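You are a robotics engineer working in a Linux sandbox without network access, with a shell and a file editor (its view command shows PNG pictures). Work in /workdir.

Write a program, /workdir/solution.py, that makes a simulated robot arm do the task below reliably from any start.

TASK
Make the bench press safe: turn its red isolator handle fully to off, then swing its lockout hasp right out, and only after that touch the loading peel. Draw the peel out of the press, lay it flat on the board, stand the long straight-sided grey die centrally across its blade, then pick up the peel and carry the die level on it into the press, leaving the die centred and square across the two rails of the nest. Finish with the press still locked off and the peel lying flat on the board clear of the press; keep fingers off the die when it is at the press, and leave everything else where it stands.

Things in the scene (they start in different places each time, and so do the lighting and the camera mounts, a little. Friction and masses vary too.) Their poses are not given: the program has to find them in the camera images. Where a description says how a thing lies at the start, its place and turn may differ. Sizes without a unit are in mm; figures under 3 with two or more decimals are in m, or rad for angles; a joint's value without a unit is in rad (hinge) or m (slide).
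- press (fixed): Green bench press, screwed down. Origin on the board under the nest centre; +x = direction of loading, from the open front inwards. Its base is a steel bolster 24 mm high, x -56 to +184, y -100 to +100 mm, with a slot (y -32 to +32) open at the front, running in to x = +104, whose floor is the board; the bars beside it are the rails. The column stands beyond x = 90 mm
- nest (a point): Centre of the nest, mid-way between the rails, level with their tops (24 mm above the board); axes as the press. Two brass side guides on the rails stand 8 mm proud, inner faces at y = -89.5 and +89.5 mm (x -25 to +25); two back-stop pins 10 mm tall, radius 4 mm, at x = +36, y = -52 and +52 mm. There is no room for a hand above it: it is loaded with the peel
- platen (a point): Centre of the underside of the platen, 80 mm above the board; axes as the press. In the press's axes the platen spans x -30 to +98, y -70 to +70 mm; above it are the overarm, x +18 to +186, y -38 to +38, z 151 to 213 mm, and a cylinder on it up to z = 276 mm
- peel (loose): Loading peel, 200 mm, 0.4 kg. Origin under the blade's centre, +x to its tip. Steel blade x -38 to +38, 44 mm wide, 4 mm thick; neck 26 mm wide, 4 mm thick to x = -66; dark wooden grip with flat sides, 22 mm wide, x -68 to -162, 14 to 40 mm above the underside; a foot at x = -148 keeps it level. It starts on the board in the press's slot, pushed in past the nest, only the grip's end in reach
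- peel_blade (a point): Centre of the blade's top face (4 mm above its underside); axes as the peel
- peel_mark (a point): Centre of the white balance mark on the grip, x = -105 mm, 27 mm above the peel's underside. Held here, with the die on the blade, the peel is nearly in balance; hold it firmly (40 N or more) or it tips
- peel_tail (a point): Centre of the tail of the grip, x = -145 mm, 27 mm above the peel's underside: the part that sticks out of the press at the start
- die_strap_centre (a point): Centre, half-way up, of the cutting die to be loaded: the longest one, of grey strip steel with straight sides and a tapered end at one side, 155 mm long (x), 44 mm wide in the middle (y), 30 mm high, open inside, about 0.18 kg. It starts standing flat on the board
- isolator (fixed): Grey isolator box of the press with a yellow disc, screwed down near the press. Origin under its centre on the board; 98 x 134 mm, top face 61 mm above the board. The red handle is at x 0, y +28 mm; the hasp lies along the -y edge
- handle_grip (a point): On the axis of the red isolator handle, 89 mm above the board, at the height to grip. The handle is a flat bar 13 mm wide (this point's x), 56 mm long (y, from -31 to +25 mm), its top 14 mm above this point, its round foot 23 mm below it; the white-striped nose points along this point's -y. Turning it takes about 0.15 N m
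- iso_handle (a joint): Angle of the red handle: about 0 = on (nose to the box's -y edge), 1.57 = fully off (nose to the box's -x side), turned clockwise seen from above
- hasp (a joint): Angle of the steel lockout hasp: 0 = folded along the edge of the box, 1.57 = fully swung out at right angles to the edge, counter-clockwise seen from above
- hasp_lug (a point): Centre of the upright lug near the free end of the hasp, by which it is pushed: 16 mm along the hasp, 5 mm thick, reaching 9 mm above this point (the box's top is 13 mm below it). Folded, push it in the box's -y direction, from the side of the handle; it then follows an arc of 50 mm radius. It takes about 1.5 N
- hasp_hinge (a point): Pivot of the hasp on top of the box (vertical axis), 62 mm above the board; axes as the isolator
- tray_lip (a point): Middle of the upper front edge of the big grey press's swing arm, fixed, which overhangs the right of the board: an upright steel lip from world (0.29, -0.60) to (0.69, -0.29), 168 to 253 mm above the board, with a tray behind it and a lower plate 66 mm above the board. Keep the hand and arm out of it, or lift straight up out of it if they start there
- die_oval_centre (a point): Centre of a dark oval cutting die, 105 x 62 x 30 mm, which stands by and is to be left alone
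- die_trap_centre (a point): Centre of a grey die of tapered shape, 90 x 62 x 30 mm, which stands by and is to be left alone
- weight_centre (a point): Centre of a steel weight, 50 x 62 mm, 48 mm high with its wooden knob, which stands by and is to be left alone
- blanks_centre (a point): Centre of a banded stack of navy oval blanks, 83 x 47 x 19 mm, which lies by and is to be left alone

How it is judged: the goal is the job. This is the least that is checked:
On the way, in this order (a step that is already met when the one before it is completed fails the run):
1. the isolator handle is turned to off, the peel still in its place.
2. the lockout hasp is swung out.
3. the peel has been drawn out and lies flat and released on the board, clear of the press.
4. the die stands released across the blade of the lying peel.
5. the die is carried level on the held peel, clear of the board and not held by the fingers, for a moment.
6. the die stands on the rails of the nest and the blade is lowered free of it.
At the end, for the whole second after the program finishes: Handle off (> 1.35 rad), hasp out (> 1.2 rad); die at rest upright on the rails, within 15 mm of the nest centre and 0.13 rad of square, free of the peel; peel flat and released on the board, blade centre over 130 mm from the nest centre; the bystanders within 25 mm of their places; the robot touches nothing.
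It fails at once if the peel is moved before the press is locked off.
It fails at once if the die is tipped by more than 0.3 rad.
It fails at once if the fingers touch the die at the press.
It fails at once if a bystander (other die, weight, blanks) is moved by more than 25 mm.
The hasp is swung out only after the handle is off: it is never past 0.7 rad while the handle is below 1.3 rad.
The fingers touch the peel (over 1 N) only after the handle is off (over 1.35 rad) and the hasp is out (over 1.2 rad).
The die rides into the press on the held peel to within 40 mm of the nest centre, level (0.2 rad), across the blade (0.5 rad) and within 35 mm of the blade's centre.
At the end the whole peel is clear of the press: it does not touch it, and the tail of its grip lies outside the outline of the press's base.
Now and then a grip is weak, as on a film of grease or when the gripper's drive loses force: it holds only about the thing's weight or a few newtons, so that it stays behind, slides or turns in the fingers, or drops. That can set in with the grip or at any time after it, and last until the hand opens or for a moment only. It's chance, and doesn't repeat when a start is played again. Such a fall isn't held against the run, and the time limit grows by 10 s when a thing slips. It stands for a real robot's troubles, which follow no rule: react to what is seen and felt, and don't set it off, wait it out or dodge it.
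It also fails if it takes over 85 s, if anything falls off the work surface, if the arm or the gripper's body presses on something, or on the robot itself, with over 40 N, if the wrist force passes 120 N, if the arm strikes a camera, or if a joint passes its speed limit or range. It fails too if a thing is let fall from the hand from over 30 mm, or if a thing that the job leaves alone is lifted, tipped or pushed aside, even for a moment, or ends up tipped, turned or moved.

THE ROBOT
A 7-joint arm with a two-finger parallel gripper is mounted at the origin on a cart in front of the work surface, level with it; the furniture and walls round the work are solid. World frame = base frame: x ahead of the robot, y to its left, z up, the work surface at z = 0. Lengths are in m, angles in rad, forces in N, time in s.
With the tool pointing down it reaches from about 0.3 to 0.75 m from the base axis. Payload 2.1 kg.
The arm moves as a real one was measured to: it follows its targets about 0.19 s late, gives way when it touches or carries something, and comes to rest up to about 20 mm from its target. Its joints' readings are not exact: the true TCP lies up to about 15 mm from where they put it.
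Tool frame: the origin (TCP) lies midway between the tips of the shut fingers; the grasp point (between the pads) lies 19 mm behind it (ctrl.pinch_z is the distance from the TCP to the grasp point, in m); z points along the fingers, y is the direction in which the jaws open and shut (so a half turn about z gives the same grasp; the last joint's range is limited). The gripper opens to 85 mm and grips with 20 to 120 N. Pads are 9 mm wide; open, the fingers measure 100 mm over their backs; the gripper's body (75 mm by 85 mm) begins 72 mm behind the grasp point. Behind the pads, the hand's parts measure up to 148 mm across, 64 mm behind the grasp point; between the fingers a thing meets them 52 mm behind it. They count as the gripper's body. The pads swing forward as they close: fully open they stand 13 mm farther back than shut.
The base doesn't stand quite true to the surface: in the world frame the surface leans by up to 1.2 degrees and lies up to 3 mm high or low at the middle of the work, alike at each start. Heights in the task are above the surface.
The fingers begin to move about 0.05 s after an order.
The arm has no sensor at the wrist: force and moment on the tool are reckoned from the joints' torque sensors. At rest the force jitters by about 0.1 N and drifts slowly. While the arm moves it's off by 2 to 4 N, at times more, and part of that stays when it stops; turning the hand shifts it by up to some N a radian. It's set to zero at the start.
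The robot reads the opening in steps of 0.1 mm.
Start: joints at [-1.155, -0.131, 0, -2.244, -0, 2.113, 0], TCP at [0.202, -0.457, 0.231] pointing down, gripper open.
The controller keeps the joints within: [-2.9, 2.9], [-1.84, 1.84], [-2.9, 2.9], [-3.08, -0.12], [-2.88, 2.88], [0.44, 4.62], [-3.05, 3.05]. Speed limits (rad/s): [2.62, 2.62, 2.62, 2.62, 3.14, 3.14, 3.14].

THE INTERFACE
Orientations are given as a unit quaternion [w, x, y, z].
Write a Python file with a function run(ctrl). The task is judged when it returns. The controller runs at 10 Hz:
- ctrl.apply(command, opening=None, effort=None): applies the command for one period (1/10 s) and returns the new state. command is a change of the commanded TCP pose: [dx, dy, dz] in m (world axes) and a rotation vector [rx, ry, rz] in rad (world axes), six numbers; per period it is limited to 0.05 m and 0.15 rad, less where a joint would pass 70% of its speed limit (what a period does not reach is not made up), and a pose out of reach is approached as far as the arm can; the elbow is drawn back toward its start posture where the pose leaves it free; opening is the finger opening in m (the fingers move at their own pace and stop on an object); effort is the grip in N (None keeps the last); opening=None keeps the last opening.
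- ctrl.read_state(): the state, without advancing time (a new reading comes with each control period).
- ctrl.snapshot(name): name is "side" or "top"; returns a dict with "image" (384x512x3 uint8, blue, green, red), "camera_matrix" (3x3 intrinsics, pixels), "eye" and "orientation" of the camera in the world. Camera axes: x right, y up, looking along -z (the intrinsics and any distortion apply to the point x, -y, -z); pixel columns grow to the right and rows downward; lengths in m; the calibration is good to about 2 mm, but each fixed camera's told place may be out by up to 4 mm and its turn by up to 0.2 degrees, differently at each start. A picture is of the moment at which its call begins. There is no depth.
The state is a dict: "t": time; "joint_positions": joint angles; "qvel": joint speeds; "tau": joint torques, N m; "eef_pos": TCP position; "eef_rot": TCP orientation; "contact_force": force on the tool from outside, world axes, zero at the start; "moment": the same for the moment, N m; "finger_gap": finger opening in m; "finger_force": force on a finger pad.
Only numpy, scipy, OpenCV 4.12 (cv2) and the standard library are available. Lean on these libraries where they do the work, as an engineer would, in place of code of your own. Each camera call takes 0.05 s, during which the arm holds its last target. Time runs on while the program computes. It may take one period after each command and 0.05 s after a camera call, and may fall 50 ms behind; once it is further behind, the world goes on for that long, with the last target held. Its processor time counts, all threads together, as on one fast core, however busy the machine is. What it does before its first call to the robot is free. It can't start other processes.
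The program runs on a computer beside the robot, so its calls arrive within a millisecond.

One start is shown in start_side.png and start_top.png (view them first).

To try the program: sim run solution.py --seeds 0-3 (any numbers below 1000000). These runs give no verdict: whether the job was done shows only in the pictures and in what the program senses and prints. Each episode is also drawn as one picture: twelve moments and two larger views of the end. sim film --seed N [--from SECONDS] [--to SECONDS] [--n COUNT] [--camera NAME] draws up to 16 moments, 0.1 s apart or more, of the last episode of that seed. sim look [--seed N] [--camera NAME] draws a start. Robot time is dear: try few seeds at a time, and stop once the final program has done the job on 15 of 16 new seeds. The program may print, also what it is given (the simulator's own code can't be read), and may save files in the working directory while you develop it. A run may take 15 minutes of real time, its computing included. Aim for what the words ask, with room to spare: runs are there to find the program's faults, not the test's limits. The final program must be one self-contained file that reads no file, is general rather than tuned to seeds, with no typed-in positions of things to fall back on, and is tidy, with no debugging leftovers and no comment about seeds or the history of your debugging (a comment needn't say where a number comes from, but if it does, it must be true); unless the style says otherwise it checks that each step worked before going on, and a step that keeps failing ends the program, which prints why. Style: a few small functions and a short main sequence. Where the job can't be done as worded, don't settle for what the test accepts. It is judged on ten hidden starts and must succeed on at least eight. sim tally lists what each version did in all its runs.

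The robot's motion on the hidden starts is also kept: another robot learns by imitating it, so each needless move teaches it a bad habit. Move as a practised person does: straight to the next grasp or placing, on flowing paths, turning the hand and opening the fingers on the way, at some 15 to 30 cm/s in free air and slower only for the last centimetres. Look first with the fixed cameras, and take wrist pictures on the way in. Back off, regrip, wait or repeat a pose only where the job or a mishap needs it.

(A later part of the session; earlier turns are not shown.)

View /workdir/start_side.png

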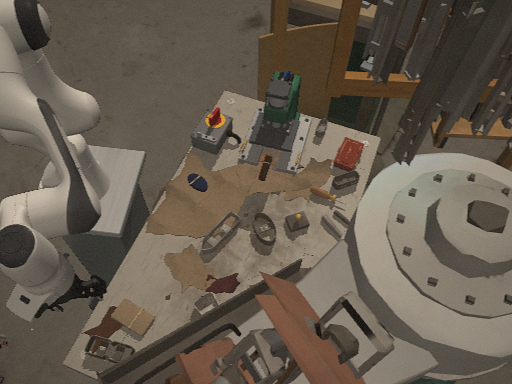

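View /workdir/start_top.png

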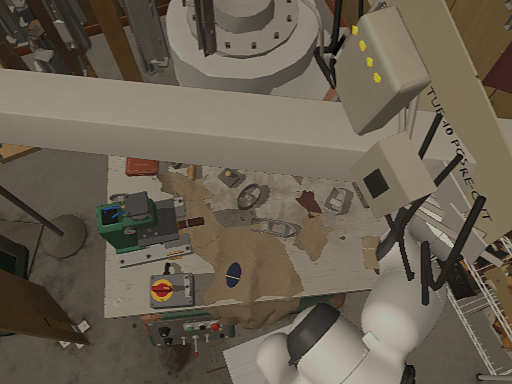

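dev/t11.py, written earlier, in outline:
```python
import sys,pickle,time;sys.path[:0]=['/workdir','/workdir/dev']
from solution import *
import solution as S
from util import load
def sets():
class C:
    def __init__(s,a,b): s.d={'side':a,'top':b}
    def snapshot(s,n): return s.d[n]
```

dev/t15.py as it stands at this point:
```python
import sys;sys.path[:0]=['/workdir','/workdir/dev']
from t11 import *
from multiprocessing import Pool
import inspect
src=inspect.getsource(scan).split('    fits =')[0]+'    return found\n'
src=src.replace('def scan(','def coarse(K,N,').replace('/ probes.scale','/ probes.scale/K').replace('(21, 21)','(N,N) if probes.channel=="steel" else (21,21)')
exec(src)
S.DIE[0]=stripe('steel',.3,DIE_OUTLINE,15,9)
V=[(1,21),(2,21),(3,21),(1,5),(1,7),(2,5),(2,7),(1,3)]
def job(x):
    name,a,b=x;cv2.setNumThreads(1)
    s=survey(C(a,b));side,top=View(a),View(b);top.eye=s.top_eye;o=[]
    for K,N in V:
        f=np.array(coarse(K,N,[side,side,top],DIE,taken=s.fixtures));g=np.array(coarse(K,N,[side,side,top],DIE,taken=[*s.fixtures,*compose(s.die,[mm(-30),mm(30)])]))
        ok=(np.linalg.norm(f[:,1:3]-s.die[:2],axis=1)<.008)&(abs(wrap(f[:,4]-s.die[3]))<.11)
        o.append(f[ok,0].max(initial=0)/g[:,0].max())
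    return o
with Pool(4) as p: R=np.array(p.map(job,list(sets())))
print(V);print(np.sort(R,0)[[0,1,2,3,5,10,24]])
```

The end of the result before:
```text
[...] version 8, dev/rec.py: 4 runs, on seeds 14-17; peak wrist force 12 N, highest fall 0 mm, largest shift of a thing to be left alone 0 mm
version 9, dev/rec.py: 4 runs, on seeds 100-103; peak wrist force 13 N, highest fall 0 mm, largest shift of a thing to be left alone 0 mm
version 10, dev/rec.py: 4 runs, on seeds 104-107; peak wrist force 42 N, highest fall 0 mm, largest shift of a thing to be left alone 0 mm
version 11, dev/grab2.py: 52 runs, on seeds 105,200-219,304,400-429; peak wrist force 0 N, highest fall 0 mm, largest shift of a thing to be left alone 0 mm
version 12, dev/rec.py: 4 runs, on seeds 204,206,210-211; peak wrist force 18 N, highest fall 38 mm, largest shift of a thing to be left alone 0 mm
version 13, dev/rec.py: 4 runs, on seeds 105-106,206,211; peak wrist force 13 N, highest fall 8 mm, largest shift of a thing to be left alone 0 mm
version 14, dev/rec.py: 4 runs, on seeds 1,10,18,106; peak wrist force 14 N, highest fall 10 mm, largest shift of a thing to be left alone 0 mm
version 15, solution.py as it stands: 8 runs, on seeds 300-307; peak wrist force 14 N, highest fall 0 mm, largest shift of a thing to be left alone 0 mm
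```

```bash
cd /workdir && sed -n 318,540p solution.py
```

```bash
cd /workdir && cat > dev/t15.py <<'E'
import sys;sys.path[:0]=['/workdir','/workdir/dev']
from t11 import *
d=load(41);a,b=d['side'][0],d['top'][0]
def fd(side,top,taken):
    s,p=scan([side,side,top],DIE,taken);print(s,u(p))
    s2,p2=scan([side,side,top],DIE,[*taken,*compose(p,[mm(-30),mm(30)])]);print(s2,u(p2))
    f=fit_die(side,p);print(f[0],u(f[1]));return f[1]
S.find_die=fd
s=survey(C(a,b));side,top=View(a),View(b);top.eye=s.top_eye
o=[]
for v,sh in (side,a),(top,b):
    im=cv2.resize(sh['image'],None,fx=6,fy=6,interpolation=cv2.INTER_CUBIC);raw=im.copy()
    for P,c in (s.clutter,(255,0,255)),(outline_of(DIE_OUTLINE,s.die),(0,255,0)),(outline_of(DIE_OUTLINE,s.die)+[0,0,.024],(0,255,255)):
        for p in v.pixels(P): cv2.circle(im,tuple((p*6+2.5).round().astype(int)),1,c,-1)
    c=(v.pixels(s.die[None,:3])[0]*6).astype(int)
    o.append(np.hstack([cv2.getRectSubPix(x,(700,560),tuple(map(float,c))) for x in (raw,im)]))
cv2.imwrite('/tmp/a.png',np.vstack(o))
E
OMP_NUM_THREADS=1 python3 dev/t15.py
```

```text

def handle_angle(views, isolator):
    def fit(angle):
        solids = [place(solid, isolator - mm(yaw=angle)) for solid in HANDLE]
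        return match([(view, view.silhouette("red", 1, solids, isolator, 0.08)) for view in views], [isolator])[0]

    return max(np.arange(0, 1.6, 0.04), key=fit)


def hasp_angle(views, isolator):
    angles = np.arange(0, 1.6, 0.02)
    poses = compose(isolator, HINGE) + np.outer(angles, mm(yaw=1))
    return angles[match(pairs(views, HASP), poses).argmax()]


def align(side, top, model, rough):
    """A thing's pose in the side view. The top camera is shifted so that it sees it there too."""
    pose = refine(pairs([side], model), rough, reach=(13, 13, 0, 1))[1]
    top.eye += (pose - refine(pairs([top], model), pose, mm(2, 2), reach=13)[1])[:3]
    return pose


def survey(ctrl):
    """Locate everything in both cameras."""
    views = side, top = View(ctrl.snapshot("side")), View(ctrl.snapshot("top"))
    isolator = align(side, top, ISOLATOR, find("isolator", [top], ISOLATOR, 0.35))
    isolator = refine(pairs(views, ISOLATOR), isolator)[1]
    press = align(side, top, PRESS, find("press", views, PRESS, 0.25))
    fixtures = [*compose(isolator, [mm(), mm(0, -60)]),
                *compose(press, grid([0, 0.07, 0.14], [-0.08, 0, 0.08], [0], [0]))]
    peel, die = find_peel(views), find_die(side, top, fixtures)
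    clutter = [outline_of(ISOLATOR_OUTLINE, isolator)]
    for model, outline in BYSTANDERS:
        fixtures.append(scan([side], model, [*fixtures, compose(peel, MARK), die])[1])
        clutter.append(outline_of(outline, fixtures[-1]))
    return SimpleNamespace(press=press, isolator=isolator, peel=peel, die=die,
                           handle=handle_angle(views, isolator), hasp=hasp_angle(views, isolator),
                           fixtures=fixtures, clutter=np.vstack(clutter), top_eye=top.eye, first_view=side)


def spot_peel(view, expected):
    """The peel's pose, if it is seen near where it should be."""
    score, pose = refine(pairs([view], PEEL), expected, mm(3, 3, 0, 0.06), reach=(18, 3, 0, 2), levels=2)
    return fit_peel([view], pose) if score > 0.28 else None


def spot_die(view, expected):
    """The die's pose, if it is seen near where it should be."""
    score, pose = fit_die(view, expected, reach=5)
    return pose if score > 0.42 else None


def spot_seated_die(view, scene):
    """The die's pose, if it is seen on the rails, where the platen hides its back."""
    def fit(guess):
        walls = [place(wall, guess) for wall in DIE_WALLS]
        outline = view.silhouette("either", 0.4, walls, guess, 0.012, [place(PLATEN, scene.press)])
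        return *refine([(view, outline)], guess, mm(2, 2, 0, 0.03), reach=(4, 6, 0, 4)), outline

    guesses = compose(scene.press, grid([0, -0.02, -0.04], [0], [RAIL_TOP], [-QUARTER, QUARTER]))
    score, pose, outline = max(map(fit, guesses), key=lambda hit: hit[0])
    when_empty = match([(scene.first_view, outline)], [pose])[0]
    return pose if score > max(0.3, when_empty + 0.12) else None


# ---------------------------------------------------------------- the arm

# How far the joints' drag leaves the hand off its path (radial, across, up), fitted to free motion:
# by its direction of travel, and by its travel in one period.
DRY_DRAG = np.array([[-4.5, 0, 4.5], [0, -1, 0], [1, 0, -0.5]]) * MM
VISCOUS_DRAG = np.array([[-0.5, 0, 0], [0, 0, 0], [0.45, 0, -0.6]])


class Arm:
    """Steers the hand along smoothed straight lines, making up for its sag and its reading error."""

    def __init__(self, ctrl):
        self.ctrl, self.state = ctrl, ctrl.read_state()
        self.error = mm(yaw=-0.02)      # true pose minus read pose; the yaw was measured to read high
        self.due = np.zeros(6)          # the reading (pose, then tilt) that the commands should have led to
        self.sent = self.aim = self.due = self.reading()
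        self.sag, self.heading = np.zeros(6), np.zeros(3)
        self.anchored = False           # while the hand is held in place, giving way is not sag
        self.forces = deque([self.state["contact_force"]] * 6, maxlen=6)
        self.opening, self.effort = self.gap, 40
        self.width = self.gripped = 0   # of the thing in the fingers, and their gap when they closed on it
        self.travel = np.zeros(4)       # in the last period
        self.halt()
        self.home = self.goal

    def rotation(self):
        return LEAN.inv() * Rotation.from_quat(np.roll(self.state["eef_rot"], -1))

    def reading(self):
        axes = self.rotation().as_matrix()
        yaw = self.due[3] + wrap(np.arctan2(axes[1, 0], axes[0, 0]) - self.due[3])
        return np.r_[LEAN.inv().apply(self.state["eef_pos"]) - BOARD_RISE, yaw, axes[1, 2], -axes[0, 2]]

    @property
    def pose(self):
        return self.reading()[:4] + self.error

    @property
    def gap(self):
        return self.state["finger_gap"]

    def halt(self):
        """Stop at this height, coasting to rest sideways."""
        self.goal = self.pose + self.travel * [1.5, 1.5, 0, 0]
        self.recent = deque([self.goal - self.error] * 4, maxlen=4)

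    def drag(self, target, travel):
        self.heading += travel / 0.004
        self.heading /= max(1, np.linalg.norm(self.heading))
        axes = Rotation.from_rotvec([0, 0, np.arctan2(target[1], target[0])]).as_matrix()
        return np.r_[axes @ (DRY_DRAG @ axes.T @ self.heading + VISCOUS_DRAG @ axes.T @ travel), 0, 0, 0]

    def step(self, goal):
        """Run one control period."""
        previous, was, then = np.mean(self.recent, 0), self.pose, self.state["t"]
        self.recent.append(goal - self.error)
        target = np.mean(self.recent, 0)
        aim = np.r_[target, 0, 0] - self.sag
        command = aim - self.drag(target, (target - previous)[:3])
        old, new = (Rotation.from_rotvec([*c[4:], 0]) * Rotation.from_euler("z", c[3]) for c in (self.sent, command))
        change = LEAN.apply([(command - self.sent)[:3], (new * old.inv()).as_rotvec()]).ravel()
        self.state = self.ctrl.apply(change, opening=self.opening, effort=self.effort)
        self.due = self.due + (self.aim - self.due) * (1 - np.exp((then - self.state["t"]) / 0.133))
        self.goal, self.aim, self.sent, self.travel = goal, aim, command, self.pose - was
        self.forces.append(self.state["contact_force"])
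        if not self.anchored:
            self.sag += 0.3 * (self.reading() - self.due - self.sag)

    def move(self, goal, speed, within=None, until=lambda: False):
        """Head for `goal`; flow on into the next move, or first get `within` reach of it.

        Returns False if `until` cut the move short.
        """
        way = goal - self.goal
        count = max(1, round(max(np.linalg.norm(way[:3]) / speed, abs(way[3]) / TURN) / PERIOD + 0.3))
        for index, pose in enumerate([*np.linspace(self.goal, goal, count + 1)[1:], *[goal] * 10]):
            if index >= count and (within is None or np.linalg.norm((self.pose - goal) * [1, 1, 1, 0.06]) < within):
                break
            self.step(pose)
            if until():
                self.halt()
                return False
        return True

    def rise(self, z, within=0.02):
        self.anchored = False
        self.move(at_height(self.goal, z), CARRY, within)

    def bumped(self):
        change = self.forces[-1] - self.forces[0]
        return change[2] > 9 or np.linalg.norm(change[:2]) > 14

    def empty(self):
        """True if the thing has gone from the fingers. Their pads give by some millimetres."""
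        return self.gap < self.width - 8 * MM

    def holds(self):
        return not self.empty() and self.gap < self.width + 2 * MM

    def slipped(self):
        """A sound grip keeps its gap; when it weakens or the thing shifts, the pads spring back or settle."""
        return abs(self.gap - self.gripped) > 0.35 * MM

    def descend(self, goal, within=0.004):
        """Go down to `goal`. False if something is in the way, or the held thing drops."""
        return self.move(goal, NEAR, within, lambda: self.bumped() or self.empty())

    def touch_down(self, goal, margin):
        """Go down until something is felt. True if that is within `margin` of `goal`."""
        if not self.descend(goal + mm(z=margin / MM), within=0.012):
            return False
        free, sag = np.median(self.forces, 0)[2], self.sag[2]
        touched = not self.move(goal - mm(z=margin / MM), CREEP, 0.002, lambda: self.forces[-1][2] > free + 5)
        self.sag[2], self.anchored = sag, True
        return touched

    def grip(self, width, effort):
        """Close the fingers. True if they stop on something of this width."""
        self.opening, self.width, self.effort, self.anchored = 0, width, effort, True
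        for _ in range(10):
            before = self.gap
            self.step(self.goal)
            if before - self.gap < 0.5 * MM and self.gap < width + 5 * MM:
                break
        self.gripped = self.gap
        return self.holds()

    def release(self):
        """Open the fingers clear of what is between them."""
        if self.width and not self.empty():
            self.opening = min(max(self.width + 0.022, self.gap + 0.012), 0.085)
            for _ in range(8):
                self.step(self.goal)
                if self.gap > self.opening - 8 * MM:
                    break
        self.width = 0

    def look(self, reach=4):
        """Take a side picture, and correct the hand's position by its outline there."""
        view, pose, turn = View(self.ctrl.snapshot("side")), self.pose, self.rotation()
        solids, covers = ([turn.apply(piece) + pose[:3] for piece in group] for group in hand_solids(self.gap))
        outline = view.silhouette("dark", 1.2, solids, pose, 0.07, covers)
        score, seen = refine([(view, outline)], pose, mm(1.5, 1.5), reach)
        if score > 0.25:
            self.error = self.error + seen - pose
        return view

    def feel_height(self, z, view):
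        """The fingertips rest at height z: slide the hand's position along the camera's line of sight."""
        sight = self.pose[:3] + [0, 0, 0.07] - view.eye
        self.error = self.error + np.append(sight / sight[2] * (z - self.pose[2]), 0)
        self.halt()


# ---------------------------------------------------------------- planning

TAIL, MARK = mm(-141, 0, 7), mm(-105, 0, 7)     # the hand's poses on the peel
GRIP_WIDTH, DIE_WIDTH, HANDLE_WIDTH = 22 * MM, 44 * MM, 13 * MM
```

```text
0.3439376 [ 491. -286.    4.]
0.31552672 [ 665. -222. -282.]
0.392384 [ 490. -281.   10.]
```

View /tmp/a.png

```bash
cd /workdir && python3 -c "
import sys;sys.path[:0]=['/workdir','/workdir/dev']
from t11 import *
d=load(41);a,b=d['side'][0],d['top'][0]
print(View(a).eye,View(b).eye)
cv2.imwrite('/tmp/b.png',np.vstack([cv2.resize(x['image'],None,fx=2.5,fy=2.5,interpolation=cv2.INTER_CUBIC)[100:860] for x in (a,b)]))"
```

View /tmp/b.png

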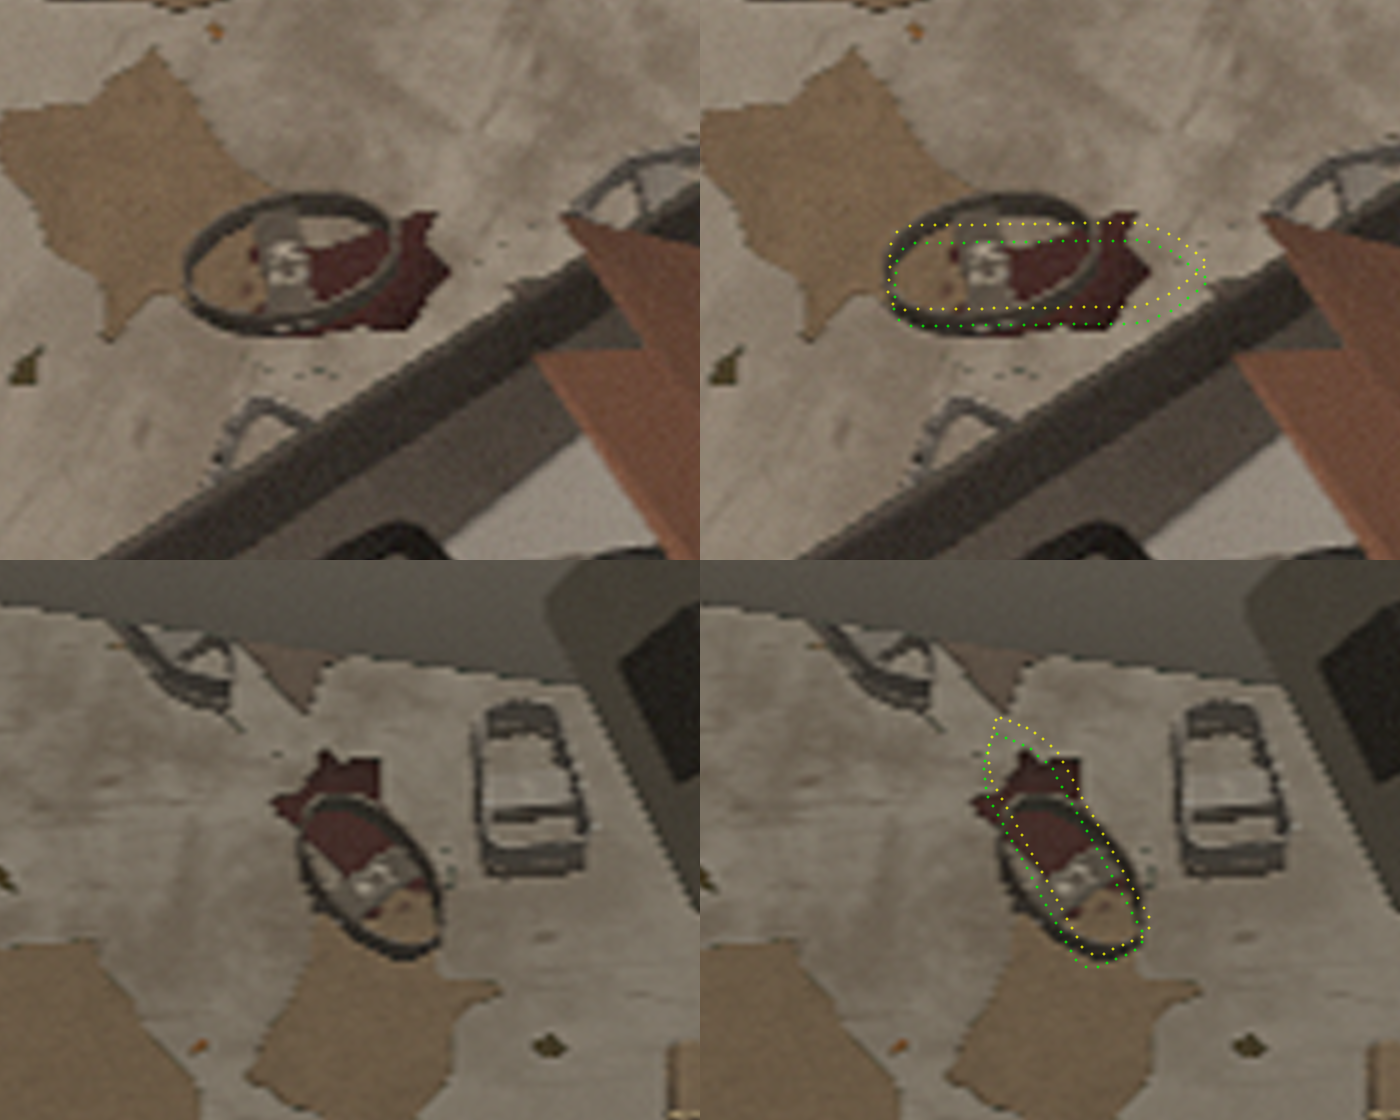

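```text
[ 0.64 -0.74  1.32] [0.05 0.09 1.39]
```

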